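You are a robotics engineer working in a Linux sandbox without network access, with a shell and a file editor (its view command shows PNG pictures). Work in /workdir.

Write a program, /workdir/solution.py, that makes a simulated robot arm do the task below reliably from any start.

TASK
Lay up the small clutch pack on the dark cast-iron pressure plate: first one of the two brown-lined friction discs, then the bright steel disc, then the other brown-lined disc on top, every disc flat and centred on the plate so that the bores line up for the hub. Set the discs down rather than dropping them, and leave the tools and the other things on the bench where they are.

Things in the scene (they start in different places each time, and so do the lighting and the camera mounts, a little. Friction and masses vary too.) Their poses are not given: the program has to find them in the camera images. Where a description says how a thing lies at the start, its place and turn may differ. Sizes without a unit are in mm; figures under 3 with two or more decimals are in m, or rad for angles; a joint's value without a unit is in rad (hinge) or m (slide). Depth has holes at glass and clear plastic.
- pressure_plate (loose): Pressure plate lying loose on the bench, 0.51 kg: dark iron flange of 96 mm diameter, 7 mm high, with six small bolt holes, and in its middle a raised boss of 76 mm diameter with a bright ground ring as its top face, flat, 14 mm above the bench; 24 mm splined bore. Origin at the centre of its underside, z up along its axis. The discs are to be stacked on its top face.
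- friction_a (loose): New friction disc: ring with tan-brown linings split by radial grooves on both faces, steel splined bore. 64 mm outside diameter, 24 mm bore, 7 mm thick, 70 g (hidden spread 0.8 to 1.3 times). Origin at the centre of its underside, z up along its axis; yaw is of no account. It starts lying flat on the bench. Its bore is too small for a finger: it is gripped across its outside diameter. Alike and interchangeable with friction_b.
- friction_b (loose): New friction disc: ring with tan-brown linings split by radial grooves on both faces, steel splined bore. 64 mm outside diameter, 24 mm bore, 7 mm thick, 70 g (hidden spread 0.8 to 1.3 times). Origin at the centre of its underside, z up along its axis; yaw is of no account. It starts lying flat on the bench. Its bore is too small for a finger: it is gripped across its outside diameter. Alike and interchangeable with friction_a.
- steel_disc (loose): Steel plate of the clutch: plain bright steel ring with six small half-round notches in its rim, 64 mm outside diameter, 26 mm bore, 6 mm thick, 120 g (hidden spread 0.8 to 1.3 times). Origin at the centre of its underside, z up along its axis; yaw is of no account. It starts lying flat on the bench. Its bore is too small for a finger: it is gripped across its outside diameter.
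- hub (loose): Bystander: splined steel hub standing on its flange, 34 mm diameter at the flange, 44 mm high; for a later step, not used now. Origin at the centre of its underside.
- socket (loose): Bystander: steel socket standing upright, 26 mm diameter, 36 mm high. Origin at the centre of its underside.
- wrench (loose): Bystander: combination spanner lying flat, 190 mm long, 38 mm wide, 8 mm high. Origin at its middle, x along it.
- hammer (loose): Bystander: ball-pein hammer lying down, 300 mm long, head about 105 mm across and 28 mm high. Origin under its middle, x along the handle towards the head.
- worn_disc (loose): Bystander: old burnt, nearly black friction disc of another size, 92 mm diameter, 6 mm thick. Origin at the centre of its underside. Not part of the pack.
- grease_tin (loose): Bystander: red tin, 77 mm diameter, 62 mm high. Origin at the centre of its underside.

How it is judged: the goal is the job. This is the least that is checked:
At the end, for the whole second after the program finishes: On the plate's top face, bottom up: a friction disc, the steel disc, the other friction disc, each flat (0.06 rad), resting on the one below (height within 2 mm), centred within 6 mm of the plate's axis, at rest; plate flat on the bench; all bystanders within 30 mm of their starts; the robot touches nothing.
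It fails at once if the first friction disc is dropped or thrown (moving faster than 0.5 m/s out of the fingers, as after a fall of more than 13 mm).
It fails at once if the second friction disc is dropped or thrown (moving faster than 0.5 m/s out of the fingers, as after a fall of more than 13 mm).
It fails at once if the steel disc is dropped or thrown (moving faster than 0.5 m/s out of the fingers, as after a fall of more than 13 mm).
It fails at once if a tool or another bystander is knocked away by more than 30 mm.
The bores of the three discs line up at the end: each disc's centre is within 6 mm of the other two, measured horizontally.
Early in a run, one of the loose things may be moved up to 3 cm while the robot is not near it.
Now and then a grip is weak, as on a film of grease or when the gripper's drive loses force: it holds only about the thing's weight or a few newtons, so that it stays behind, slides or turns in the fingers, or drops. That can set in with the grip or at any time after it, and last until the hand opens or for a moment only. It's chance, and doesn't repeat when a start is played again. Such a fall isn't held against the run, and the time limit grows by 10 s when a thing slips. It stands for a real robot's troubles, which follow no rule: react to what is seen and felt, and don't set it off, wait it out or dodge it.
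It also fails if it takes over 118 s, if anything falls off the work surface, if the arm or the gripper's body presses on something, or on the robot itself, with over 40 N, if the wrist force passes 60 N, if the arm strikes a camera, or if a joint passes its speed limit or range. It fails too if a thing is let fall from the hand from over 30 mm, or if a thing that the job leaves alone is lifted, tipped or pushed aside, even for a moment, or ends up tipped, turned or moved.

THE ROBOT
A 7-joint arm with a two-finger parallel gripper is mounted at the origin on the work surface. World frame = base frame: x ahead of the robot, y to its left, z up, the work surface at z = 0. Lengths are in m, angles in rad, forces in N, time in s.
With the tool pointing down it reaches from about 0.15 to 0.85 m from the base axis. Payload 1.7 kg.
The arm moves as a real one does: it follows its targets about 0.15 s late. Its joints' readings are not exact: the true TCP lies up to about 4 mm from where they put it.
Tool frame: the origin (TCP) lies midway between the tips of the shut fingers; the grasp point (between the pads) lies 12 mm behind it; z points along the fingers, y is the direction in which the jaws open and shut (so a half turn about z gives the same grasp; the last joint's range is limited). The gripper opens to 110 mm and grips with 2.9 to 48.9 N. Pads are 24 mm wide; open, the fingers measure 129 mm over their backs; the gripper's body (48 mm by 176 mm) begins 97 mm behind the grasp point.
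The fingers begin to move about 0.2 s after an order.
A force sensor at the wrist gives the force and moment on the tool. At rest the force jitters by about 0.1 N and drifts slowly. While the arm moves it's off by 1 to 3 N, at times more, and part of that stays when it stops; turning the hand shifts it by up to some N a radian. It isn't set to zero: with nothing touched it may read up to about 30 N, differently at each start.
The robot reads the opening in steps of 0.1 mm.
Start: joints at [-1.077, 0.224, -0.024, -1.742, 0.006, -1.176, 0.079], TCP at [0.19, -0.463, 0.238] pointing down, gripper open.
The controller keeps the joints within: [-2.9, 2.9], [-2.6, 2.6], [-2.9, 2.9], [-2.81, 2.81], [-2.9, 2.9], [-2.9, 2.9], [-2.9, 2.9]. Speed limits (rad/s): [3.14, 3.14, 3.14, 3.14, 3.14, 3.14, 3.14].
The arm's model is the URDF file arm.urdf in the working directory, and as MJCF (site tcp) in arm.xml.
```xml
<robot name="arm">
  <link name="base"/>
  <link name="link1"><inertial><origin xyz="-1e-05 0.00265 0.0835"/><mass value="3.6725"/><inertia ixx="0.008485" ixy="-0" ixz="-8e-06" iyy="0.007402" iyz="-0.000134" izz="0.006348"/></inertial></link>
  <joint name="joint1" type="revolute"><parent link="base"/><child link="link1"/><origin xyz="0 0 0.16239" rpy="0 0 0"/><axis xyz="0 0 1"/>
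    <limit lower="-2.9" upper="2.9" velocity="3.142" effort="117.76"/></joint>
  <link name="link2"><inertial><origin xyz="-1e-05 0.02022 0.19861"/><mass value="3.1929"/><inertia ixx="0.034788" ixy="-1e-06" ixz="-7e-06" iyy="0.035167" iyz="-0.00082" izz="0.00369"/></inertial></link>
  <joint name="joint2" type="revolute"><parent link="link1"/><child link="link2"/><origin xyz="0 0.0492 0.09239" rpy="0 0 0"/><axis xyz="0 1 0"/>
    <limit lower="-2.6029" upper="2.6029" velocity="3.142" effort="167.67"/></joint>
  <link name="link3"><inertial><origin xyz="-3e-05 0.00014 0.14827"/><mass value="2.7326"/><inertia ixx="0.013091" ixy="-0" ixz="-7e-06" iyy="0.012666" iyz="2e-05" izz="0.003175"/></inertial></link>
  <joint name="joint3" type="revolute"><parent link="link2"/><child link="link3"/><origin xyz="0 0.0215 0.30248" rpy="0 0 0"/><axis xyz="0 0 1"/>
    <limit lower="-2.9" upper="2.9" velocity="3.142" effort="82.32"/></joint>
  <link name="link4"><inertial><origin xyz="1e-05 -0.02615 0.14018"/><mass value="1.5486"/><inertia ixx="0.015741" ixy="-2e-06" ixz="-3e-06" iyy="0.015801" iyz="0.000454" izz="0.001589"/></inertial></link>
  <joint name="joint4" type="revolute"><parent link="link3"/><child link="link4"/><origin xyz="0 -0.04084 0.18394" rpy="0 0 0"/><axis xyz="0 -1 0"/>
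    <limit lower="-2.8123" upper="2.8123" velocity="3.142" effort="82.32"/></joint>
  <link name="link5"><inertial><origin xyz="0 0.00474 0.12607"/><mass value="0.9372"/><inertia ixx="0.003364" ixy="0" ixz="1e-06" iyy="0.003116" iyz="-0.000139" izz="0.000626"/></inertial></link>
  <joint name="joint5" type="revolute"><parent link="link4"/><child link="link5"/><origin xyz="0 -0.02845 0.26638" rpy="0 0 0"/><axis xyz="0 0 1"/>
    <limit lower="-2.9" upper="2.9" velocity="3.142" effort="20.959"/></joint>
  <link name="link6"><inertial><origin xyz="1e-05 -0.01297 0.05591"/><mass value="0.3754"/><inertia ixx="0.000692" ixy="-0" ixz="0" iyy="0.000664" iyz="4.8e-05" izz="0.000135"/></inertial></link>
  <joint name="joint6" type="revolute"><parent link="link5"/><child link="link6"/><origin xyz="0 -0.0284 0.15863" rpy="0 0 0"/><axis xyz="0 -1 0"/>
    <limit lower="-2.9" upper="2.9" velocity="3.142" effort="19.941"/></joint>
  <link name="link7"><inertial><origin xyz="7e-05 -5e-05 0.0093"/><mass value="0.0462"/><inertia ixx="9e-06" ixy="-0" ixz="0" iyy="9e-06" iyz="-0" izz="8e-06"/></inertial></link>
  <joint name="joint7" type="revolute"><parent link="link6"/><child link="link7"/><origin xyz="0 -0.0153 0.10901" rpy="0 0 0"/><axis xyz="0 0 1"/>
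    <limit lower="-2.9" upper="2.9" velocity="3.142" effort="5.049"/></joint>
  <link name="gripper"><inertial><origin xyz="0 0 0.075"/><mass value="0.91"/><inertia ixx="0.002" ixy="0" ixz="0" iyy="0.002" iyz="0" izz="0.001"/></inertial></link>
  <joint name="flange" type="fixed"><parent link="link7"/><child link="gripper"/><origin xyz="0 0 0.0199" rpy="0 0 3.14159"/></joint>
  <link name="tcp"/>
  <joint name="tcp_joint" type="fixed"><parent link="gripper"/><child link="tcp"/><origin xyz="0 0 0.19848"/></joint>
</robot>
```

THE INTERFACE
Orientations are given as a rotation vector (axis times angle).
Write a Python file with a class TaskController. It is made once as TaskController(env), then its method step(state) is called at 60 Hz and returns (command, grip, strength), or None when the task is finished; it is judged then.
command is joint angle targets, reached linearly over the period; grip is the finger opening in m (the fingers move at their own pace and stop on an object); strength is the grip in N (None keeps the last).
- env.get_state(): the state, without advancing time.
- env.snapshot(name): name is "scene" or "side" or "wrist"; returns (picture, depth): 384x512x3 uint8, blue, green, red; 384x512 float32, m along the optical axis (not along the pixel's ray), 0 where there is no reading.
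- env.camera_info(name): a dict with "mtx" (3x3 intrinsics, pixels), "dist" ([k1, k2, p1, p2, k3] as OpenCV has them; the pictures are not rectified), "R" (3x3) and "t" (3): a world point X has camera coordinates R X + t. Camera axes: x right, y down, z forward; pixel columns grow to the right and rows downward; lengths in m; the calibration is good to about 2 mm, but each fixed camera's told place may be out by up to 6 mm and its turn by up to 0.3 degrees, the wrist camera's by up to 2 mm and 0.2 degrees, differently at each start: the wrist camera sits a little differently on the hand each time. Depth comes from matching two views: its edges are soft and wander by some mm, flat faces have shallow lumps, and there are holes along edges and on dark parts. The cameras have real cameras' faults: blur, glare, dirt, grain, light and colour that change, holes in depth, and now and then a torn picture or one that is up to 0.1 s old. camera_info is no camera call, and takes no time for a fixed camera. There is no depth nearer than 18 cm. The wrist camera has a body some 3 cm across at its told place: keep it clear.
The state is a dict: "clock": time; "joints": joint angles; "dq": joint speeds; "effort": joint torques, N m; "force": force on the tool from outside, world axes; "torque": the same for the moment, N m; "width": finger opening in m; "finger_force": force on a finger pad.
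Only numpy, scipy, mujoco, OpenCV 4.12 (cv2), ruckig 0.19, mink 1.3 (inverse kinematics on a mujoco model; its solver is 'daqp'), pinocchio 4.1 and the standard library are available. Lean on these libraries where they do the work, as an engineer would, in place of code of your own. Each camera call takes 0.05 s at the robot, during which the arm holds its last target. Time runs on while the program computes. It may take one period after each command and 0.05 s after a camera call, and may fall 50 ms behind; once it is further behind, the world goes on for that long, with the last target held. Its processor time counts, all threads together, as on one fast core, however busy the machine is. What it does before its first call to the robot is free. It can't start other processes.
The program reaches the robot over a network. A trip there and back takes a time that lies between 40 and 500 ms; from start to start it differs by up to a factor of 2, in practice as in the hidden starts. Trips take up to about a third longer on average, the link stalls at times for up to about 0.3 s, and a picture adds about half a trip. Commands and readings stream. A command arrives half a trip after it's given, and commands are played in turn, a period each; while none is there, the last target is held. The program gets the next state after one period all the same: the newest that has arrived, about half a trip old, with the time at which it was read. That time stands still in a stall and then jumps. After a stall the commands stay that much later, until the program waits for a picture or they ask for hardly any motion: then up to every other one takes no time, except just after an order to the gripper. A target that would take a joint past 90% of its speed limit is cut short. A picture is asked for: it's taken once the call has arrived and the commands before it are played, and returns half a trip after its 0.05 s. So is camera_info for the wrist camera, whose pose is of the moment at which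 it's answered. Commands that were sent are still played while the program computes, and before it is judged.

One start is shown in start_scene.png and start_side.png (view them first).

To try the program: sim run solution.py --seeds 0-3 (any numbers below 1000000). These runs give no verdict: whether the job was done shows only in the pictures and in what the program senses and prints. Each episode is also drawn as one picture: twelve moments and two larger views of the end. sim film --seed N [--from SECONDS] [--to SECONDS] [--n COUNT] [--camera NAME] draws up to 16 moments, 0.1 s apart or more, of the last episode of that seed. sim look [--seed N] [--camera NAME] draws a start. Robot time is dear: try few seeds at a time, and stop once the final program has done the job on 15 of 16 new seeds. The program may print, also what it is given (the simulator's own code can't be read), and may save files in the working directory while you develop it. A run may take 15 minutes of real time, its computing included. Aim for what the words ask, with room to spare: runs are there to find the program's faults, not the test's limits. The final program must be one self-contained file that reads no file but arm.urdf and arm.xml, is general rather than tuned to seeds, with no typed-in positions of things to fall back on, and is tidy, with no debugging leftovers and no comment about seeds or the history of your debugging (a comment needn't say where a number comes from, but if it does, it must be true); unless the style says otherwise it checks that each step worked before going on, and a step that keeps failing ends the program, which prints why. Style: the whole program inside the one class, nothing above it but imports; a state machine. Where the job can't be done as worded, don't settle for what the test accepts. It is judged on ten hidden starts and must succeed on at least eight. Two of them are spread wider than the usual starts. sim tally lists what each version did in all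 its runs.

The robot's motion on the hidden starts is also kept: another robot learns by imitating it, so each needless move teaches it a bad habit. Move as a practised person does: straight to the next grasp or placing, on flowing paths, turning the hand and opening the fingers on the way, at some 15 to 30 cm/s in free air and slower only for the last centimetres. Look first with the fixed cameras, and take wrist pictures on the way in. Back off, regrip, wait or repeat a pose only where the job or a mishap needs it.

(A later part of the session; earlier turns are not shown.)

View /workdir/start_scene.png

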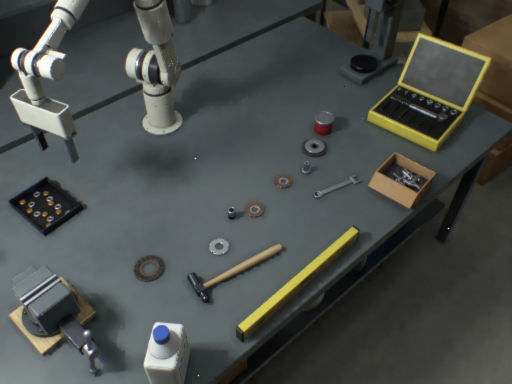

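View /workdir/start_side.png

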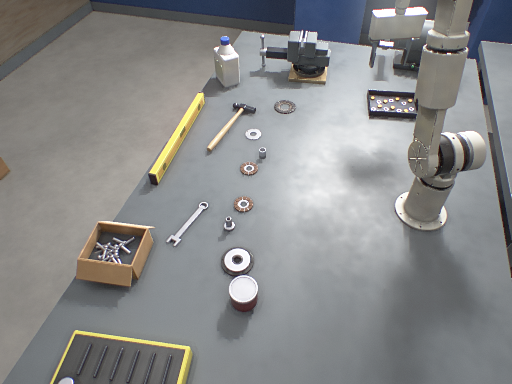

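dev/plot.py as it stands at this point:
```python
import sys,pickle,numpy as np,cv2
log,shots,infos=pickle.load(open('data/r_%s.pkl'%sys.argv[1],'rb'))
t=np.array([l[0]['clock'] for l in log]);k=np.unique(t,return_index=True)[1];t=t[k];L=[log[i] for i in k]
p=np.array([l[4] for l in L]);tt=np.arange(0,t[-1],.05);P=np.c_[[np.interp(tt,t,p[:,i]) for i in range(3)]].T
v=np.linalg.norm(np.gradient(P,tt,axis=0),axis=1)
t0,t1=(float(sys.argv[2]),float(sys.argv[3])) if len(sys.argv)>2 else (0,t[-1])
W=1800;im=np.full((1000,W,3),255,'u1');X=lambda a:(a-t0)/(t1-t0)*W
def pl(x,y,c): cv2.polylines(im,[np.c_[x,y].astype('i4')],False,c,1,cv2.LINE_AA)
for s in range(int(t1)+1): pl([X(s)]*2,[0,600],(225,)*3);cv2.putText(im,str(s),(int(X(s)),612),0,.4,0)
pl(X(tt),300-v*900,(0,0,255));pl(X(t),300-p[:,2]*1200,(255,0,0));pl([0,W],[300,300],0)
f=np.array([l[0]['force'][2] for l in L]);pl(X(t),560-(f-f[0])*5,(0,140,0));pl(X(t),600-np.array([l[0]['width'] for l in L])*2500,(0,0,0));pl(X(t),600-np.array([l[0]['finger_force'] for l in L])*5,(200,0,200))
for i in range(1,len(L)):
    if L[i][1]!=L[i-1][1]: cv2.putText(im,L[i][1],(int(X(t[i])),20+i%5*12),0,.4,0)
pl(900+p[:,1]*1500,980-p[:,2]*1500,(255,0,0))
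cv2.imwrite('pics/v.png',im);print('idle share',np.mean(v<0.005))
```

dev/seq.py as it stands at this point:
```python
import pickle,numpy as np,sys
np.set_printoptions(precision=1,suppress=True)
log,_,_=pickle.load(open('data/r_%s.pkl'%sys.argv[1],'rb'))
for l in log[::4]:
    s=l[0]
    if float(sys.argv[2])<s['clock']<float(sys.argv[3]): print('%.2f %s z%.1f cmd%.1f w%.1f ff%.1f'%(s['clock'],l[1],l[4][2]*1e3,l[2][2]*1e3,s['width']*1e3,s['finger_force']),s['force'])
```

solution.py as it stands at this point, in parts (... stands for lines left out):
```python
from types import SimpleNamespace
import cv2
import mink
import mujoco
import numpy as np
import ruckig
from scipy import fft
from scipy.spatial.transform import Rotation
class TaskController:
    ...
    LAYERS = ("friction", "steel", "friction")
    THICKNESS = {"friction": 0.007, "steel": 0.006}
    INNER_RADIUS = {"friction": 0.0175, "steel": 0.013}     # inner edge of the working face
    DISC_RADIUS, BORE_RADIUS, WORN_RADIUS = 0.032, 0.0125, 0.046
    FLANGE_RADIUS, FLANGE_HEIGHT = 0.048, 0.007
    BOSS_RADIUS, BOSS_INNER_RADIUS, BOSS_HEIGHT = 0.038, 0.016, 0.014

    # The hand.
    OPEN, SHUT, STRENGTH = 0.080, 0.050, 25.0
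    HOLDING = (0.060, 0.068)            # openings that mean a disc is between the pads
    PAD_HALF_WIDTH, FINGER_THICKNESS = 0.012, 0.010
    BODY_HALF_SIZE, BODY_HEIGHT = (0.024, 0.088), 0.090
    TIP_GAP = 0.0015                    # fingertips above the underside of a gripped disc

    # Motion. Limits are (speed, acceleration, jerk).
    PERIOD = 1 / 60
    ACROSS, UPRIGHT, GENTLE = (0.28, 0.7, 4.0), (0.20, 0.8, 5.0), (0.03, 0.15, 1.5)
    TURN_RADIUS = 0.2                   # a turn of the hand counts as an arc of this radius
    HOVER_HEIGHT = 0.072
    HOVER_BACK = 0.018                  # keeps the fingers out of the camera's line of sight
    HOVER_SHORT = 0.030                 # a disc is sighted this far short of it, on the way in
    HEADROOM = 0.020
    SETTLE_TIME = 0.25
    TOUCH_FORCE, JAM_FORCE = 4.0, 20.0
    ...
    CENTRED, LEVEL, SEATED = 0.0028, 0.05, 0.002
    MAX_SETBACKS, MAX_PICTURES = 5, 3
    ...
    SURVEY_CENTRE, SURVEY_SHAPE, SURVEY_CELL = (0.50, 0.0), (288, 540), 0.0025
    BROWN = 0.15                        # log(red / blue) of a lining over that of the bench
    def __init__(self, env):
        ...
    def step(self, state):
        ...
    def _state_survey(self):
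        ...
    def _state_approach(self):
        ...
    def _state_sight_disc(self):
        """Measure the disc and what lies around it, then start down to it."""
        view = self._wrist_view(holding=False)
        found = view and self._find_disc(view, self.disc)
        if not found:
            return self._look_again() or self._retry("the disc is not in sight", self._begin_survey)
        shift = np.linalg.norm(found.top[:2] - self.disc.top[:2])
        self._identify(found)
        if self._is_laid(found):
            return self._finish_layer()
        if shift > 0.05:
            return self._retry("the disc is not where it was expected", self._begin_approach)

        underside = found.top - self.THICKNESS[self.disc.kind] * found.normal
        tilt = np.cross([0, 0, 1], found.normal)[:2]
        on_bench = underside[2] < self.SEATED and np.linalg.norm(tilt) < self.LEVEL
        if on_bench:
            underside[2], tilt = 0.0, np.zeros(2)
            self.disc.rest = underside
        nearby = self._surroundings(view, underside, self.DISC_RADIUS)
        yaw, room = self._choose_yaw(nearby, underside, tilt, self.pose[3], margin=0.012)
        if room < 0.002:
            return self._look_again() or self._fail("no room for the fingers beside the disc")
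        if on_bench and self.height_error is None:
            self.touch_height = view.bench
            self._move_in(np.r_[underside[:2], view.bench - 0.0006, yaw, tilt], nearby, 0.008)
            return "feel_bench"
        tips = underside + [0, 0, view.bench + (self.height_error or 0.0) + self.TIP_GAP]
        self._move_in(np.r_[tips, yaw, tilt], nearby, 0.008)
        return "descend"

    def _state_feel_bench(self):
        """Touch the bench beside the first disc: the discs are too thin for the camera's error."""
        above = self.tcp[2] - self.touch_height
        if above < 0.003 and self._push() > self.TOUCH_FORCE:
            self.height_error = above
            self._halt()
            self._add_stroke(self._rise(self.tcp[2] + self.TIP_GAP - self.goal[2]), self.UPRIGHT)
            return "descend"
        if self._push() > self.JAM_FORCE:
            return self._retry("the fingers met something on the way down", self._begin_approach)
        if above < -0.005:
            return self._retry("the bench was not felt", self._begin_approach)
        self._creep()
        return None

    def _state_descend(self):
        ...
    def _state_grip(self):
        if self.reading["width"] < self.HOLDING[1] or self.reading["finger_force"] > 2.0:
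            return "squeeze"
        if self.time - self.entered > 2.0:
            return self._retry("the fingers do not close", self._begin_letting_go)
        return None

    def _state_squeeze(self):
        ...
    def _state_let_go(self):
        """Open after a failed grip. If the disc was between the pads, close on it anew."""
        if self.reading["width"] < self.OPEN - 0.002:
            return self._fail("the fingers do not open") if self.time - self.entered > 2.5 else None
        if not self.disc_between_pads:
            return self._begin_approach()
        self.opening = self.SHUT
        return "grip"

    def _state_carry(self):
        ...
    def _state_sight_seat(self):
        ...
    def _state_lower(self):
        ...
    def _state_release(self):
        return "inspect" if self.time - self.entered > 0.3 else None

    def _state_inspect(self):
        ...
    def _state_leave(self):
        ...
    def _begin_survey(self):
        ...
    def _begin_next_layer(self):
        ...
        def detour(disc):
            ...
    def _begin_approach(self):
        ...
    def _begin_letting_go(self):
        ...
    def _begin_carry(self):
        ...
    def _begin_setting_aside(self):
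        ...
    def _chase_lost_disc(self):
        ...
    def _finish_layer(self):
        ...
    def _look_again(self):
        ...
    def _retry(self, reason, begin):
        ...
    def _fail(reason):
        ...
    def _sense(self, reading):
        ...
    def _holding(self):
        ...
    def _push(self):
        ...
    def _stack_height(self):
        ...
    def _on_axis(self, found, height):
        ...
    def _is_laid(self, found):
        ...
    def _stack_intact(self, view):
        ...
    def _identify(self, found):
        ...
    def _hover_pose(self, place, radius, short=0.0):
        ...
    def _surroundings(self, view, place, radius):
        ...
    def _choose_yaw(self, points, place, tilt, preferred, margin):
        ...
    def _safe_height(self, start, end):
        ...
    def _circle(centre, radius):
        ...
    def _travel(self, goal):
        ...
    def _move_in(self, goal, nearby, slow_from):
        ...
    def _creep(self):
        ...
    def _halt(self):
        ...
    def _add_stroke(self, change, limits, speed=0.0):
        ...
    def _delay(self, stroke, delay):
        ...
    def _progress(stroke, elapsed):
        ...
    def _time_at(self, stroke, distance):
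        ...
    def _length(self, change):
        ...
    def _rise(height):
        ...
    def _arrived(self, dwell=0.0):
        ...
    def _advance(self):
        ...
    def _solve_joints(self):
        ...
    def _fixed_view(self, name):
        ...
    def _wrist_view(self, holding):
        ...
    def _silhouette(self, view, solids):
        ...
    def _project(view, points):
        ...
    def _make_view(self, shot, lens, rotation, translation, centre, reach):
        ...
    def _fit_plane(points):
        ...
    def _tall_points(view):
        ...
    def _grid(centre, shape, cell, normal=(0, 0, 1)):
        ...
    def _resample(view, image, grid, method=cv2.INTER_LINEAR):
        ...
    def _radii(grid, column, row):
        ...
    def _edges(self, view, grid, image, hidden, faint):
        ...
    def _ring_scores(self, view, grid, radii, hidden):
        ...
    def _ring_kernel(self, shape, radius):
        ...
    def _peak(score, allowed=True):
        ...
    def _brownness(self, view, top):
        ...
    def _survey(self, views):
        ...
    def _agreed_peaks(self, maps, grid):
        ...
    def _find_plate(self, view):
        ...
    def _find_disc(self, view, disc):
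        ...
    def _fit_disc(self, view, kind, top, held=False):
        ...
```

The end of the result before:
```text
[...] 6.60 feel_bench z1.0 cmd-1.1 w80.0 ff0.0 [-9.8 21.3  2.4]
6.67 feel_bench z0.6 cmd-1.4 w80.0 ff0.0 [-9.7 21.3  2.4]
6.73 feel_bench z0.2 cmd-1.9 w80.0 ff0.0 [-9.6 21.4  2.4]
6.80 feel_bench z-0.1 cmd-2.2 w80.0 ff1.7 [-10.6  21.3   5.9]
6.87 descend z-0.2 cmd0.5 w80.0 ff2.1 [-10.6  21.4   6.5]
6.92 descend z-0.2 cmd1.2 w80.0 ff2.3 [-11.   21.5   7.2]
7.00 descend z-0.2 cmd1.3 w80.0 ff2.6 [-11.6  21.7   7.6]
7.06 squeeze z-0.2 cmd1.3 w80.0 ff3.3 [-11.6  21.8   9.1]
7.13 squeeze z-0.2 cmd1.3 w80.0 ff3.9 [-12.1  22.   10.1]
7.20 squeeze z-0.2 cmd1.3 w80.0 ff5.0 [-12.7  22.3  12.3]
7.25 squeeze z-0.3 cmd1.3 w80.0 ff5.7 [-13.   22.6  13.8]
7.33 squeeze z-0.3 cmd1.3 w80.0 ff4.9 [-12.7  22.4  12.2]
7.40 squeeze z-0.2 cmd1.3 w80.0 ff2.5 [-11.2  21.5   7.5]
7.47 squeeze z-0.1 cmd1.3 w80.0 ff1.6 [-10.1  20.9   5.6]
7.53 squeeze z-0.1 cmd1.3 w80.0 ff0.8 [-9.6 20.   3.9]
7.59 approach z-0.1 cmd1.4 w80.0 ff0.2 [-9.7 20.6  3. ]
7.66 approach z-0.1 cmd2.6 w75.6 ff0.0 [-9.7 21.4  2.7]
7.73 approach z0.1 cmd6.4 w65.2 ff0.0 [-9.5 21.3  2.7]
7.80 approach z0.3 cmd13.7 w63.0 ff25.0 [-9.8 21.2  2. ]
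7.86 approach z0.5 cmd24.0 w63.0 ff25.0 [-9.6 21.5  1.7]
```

```bash
cd /workdir; python3 - <<'E'
s=open('solution.py').read()
def rep(a,b,n=1):
    global s
    assert s.count(a)==n,(a,s.count(a)); s=s.replace(a,b)
rep('''        if self.reading["width"] < self.HOLDING[1] or self.reading["finger_force"] > 2.0:
            return "squeeze"
        if self.time - self.entered > 2.0:
            return self._retry("the fingers do not close", self._begin_letting_go)
''','''        if self.reading["width"] < self.HOLDING[1]:
            return "squeeze"
        if self.time - self.entered > 2.5:
            return self._retry("the fingers do not close", self._begin_letting_go)
''')
rep('''        if self.reading["width"] < self.OPEN - 0.002:
            return self._fail("the fingers do not open") if self.time - self.entered > 2.5 else None
''','''        waited = self.time - self.entered
        if waited < self.FINGER_TIME or self.reading["width"] < self.OPEN - 0.002:
            return self._fail("the fingers do not open") if waited > 2.5 else None
''')
rep("self.time - self.entered > 0.3 ","self.time - self.entered > self.FINGER_TIME ")
rep("    HOLDING = (","    FINGER_TIME = 0.3                   # from an order until the fingers are off a disc\n    HOLDING = (")
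rep("TIP_GAP = 0.0015 ","TIP_GAP = 0.0013 ")
rep("view.bench - 0.0006","view.bench - 0.001")
rep('''            self._add_stroke(self._rise(self.tcp[2] + self.TIP_GAP - self.goal[2]), self.UPRIGHT)
''','''            self._add_stroke(self._rise(1.4 * self.TIP_GAP), self.UPRIGHT)   # joints stick a little
''')
open('solution.py','w').write(s)
E
python3 dev/mk.py; sim run dev/run.py --seeds 4,6 ;python3 dev/plot.py 1.97509; python3 dev/seq.py 1.98343 8.3 10.6
```

View /workdir/pics/v.png

```text
seed 4: ran (35.05 s, 0.12 s of it while the program computed)
  peaks (forces smoothed over 0.04 s; joint_speed as a share of its limit): {'wrist_N': 18.59, 'joint_speed': 0.31}
  printed:
    0.12 survey>approach w110.3 ff0 push -5.6 z 237.9 seat 0.0
       fit sight_disc friction  [ 0.4692 -0.2532  0.0068] tilt 0.002 bench -0.0017 q0.46 off 200.5
    5.13 feel_bench>descend w80.0 ff7 push 13.3 z -0.3 seat -1.7
    5.97 squeeze>carry w63.0 ff26 push -0.7 z 1.7 seat -1.7
       fit sight_seat friction held [0.0009 0.0003 0.0036] tilt 0.006 bench -0.0016 q0.45 
       plate [ 0.4679 -0.0492  0.014 ] q0.36
    9.47 lower>release w62.9 ff25 push 4.5 z 15.7 seat 15.8
       plate [ 0.4677 -0.0495  0.014 ] q0.43
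       fit inspect friction  [ 0.4679 -0.0489  0.0208] tilt 0.001 bench -0.0017 q0.42 off 0.7
    Layer 1 (friction disc) is in place.
    10.24 inspect>approach w79.9 ff0 push 1.1 z 15.5 seat 15.8
       fit sight_disc steel  [0.6907 0.0387 0.006 ] tilt 0.005 bench -0.0019 q0.56 off 239.9
    12.42 sight_disc>descend w80.0 ff0 push 0.0 z 72.4 seat 15.8
    14.10 squeeze>carry w62.9 ff26 push 0.8 z 1.1 seat 15.8
       fit sight_seat steel held [-0.0005  0.0003  0.0033] tilt 0.003 bench -0.0017 q0.40 
       plate [ 0.4678 -0.0495  0.014 ] q0.36
       fit sight_seat friction  [ 0.4679 -0.0492  0.0209] tilt 0.006 bench -0.0017 q0.41 off 0.4
    17.72 lower>release w62.8 ff25 push 6.7 z 22.2 seat 22.1
       plate [ 0.4675 -0.0495  0.014 ] q0.33
       fit inspect steel  [ 0.468  -0.0495  0.027 ] tilt 0.001 bench -0.0016 q0.38 off 0.5
    Layer 2 (steel disc) is in place.
       yaw inspect turn 0.60 room 0.0216
    18.48 inspect>approach w79.9 ff0 push 1.0 z 22.2 seat 22.1
       fit sight_disc friction  [0.4242 0.3489 0.0068] tilt 0.001 bench -0.0016 q0.47 off 400.7
    21.16 sight_disc>descend w80.0 ff0 push 0.0 z 72.2 seat 22.1
    23.44 squeeze>carry w62.9 ff25 push 0.4 z 1.4 seat 22.1
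    Trying again: the disc slipped from the fingers.
       yaw carry turn 1.00 room 0.0197
    24.04 carry>approach w57.6 ff0 push -0.9 z 7.5 seat 22.1
       fit sight_disc friction  [0.4215 0.3483 0.0067] tilt 0.009 bench -0.0015 q0.44 off 400.4
    25.68 sight_disc>descend w80.0 ff0 push 0.0 z 81.9 seat 22.1
    27.52 squeeze>carry w63.0 ff26 push 2.1 z 1.5 seat 22.1
       fit sight_seat friction held [0.0005 0.0003 0.0038] tilt 0.003 bench -0.0015 q0.43 
       plate [ 0.468  -0.0496  0.014 ] q0.33
       fit sight_seat steel  [ 0.4681 -0.0494  0.0271] tilt 0.005 bench -0.0015 q0.27 off 0.3
    32.06 lower>release w62.9 ff25 push 4.3 z 28.5 seat 28.7
       plate [ 0.4678 -0.0496  0.014 ] q0.28
       fit inspect friction  [ 0.4681 -0.0496  0.0338] tilt 0.002 bench -0.0016 q0.32 off 0.3
    Layer 3 (friction disc) is in place.
    32.83 inspect>leave w79.9 ff0 push 1.3 z 28.4 seat 28.7
    The clutch pack is laid up.
    tag 1.98343
seed 6: ran (36.73 s, 0.06 s of it while the program computed)
  peaks (forces smoothed over 0.04 s; joint_speed as a share of its limit): {'wrist_N': 10.91, 'joint_speed': 0.16}
  printed:
    0.20 survey>approach w110.3 ff0 push 2.2 z 237.9 seat 0.0
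       fit sight_disc friction  [ 0.5808 -0.2798  0.0068] tilt 0.001 bench 0.0015 q0.42 off 613.1
    6.66 feel_bench>descend w80.0 ff3 push 4.4 z -0.2 seat 1.5
    7.63 squeeze>carry w63.0 ff26 push -0.5 z 1.3 seat 1.5
       fit sight_seat friction held [0.0009 0.0004 0.0071] tilt 0.002 bench 0.0015 q0.44 
       plate [0.5764 0.3401 0.014 ] q0.37
    13.38 lower>release w62.9 ff25 push 4.2 z 15.2 seat 15.4
       plate [0.5761 0.3396 0.014 ] q0.39
       fit inspect friction  [0.5765 0.3404 0.0208] tilt 0.004 bench 0.0015 q0.38 off 1.0
    Layer 1 (friction disc) is in place.
    14.32 inspect>approach w79.9 ff0 push 0.5 z 14.9 seat 15.4
       fit sight_disc steel  [0.6527 0.0262 0.0061] tilt 0.005 bench 0.0016 q0.57 off 322.6
    17.05 sight_disc>descend w80.0 ff0 push 0.0 z 72.0 seat 15.4
    18.88 squeeze>carry w62.9 ff26 push 0.6 z 1.6 seat 15.4
       fit sight_seat steel held [-0.0004 -0.0003  0.006 ] tilt 0.003 bench 0.0015 q0.39 
       plate [0.5764 0.34   0.014 ] q0.32
       fit sight_seat friction  [0.5769 0.3409 0.0206] tilt 0.011 bench 0.0015 q0.36 off 1.0
    23.43 lower>release w62.7 ff25 push 4.2 z 22.6 seat 22.6
       plate [0.576  0.3394 0.014 ] q0.33
       fit inspect steel  [0.577  0.3403 0.027 ] tilt 0.002 bench 0.0014 q0.42 off 1.4
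    Layer 2 (steel disc) is in place.
    24.40 inspect>approach w80.0 ff0 push 1.0 z 22.2 seat 22.6
       fit sight_disc friction  [0.5572 0.0945 0.0068] tilt 0.002 bench 0.0018 q0.41 off 245.6
    26.88 sight_disc>descend w80.0 ff0 push 0.0 z 72.0 seat 22.6
    28.86 squeeze>carry w63.0 ff26 push 0.5 z 1.7 seat 22.6
       fit sight_seat friction held [0.0005 0.0002 0.0067] tilt 0.003 bench 0.0016 q0.47 
       plate [0.5765 0.3402 0.014 ] q0.33
       fit sight_seat steel  [0.5771 0.3413 0.0271] tilt 0.006 bench 0.0016 q0.23 off 1.3
    33.38 lower>release w62.9 ff25 push 4.5 z 28.7 seat 29.0
       plate [0.5762 0.3396 0.014 ] q0.26
       fit inspect friction  [0.5769 0.3404 0.0339] tilt 0.002 bench 0.0015 q0.31 off 1.1
    Layer 3 (friction disc) is in place.
    34.37 inspect>leave w80.0 ff0 push 0.6 z 28.4 seat 29.0
    The clutch pack is laid up.
    tag 1.97509
seed 4 drawn, picture: /workdir/pics/film_44_4.png
seed 6 drawn, picture: /workdir/pics/film_44_6.png
2 run
idle share 0.5049928673323824
8.32 lower z72.4 cmd61.9 w62.9 ff25.0 [-16.6  -1.5  -6.7]
8.38 lower z72.3 cmd53.4 w62.9 ff25.0 [-16.5  -1.8  -6.6]
8.45 lower z72.2 cmd44.2 w62.9 ff25.0 [-16.7  -1.6  -6.6]
8.52 lower z71.9 cmd35.6 w62.9 ff25.0 [-17.1  -1.7  -6.4]
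8.58 lower z70.8 cmd28.7 w62.9 ff25.0 [-17.5  -2.3  -6.3]
8.65 lower z67.9 cmd24.5 w62.9 ff25.0 [-17.3  -2.3  -6. ]
8.72 lower z62.9 cmd21.9 w62.9 ff25.0 [-17.5  -1.5  -5.9]
8.78 lower z55.5 cmd19.8 w62.9 ff25.0 [-16.4  -1.4  -5.4]
8.85 lower z46.8 cmd17.9 w62.9 ff25.0 [-17.   -1.4  -6.4]
8.91 lower z39.1 cmd16.3 w62.9 ff25.0 [-16.3  -1.4  -6.5]
8.98 lower z31.1 cmd15.4 w62.9 ff25.0 [-16.1  -1.7  -7.2]
9.05 lower z26.3 cmd15.1 w62.9 ff25.0 [-17.4  -2.   -6.2]
9.12 lower z23.1 cmd15.0 w62.9 ff25.0 [-16.8  -2.5  -5.9]
9.18 lower z21.0 cmd15.0 w62.9 ff25.0 [-17.2  -1.8  -5.9]
9.24 lower z19.2 cmd15.0 w62.9 ff25.0 [-16.5  -2.2  -6.2]
9.32 lower z17.4 cmd15.0 w62.9 ff25.0 [-17.   -2.   -6.4]
9.38 lower z16.3 cmd14.6 w62.9 ff25.0 [-17.1  -2.   -6.3]
9.45 lower z15.7 cmd14.1 w62.9 ff25.0 [-17.   -1.9  -4.7]
9.51 release z15.6 cmd16.1 w62.9 ff25.0 [-17.8  -1.7  -1. ]
9.58 release z15.7 cmd16.1 w62.9 ff25.0 [-17.9  -1.9  -0.9]
9.65 release z15.6 cmd16.1 w62.9 ff25.0 [-17.9  -2.2  -1. ]
9.72 release z15.6 cmd16.1 w62.9 ff25.0 [-18.5  -1.7   3.1]
9.78 inspect z15.6 cmd16.1 w62.9 ff25.0 [-19.1  -1.6   5.6]
10.29 approach z15.5 cmd16.3 w79.9 ff0.0 [-17.2  -2.1  -5.4]
10.36 approach z15.5 cmd18.0 w80.0 ff0.0 [-16.9  -2.2  -5.6]
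10.43 approach z15.6 cmd22.7 w80.0 ff0.0 [-17.   -2.   -5.6]
10.49 approach z15.7 cmd30.6 w80.0 ff0.0 [-17.   -2.3  -5.4]
10.56 approach z15.8 cmd40.4 w80.0 ff0.0 [-16.8  -2.2  -5.6]
```

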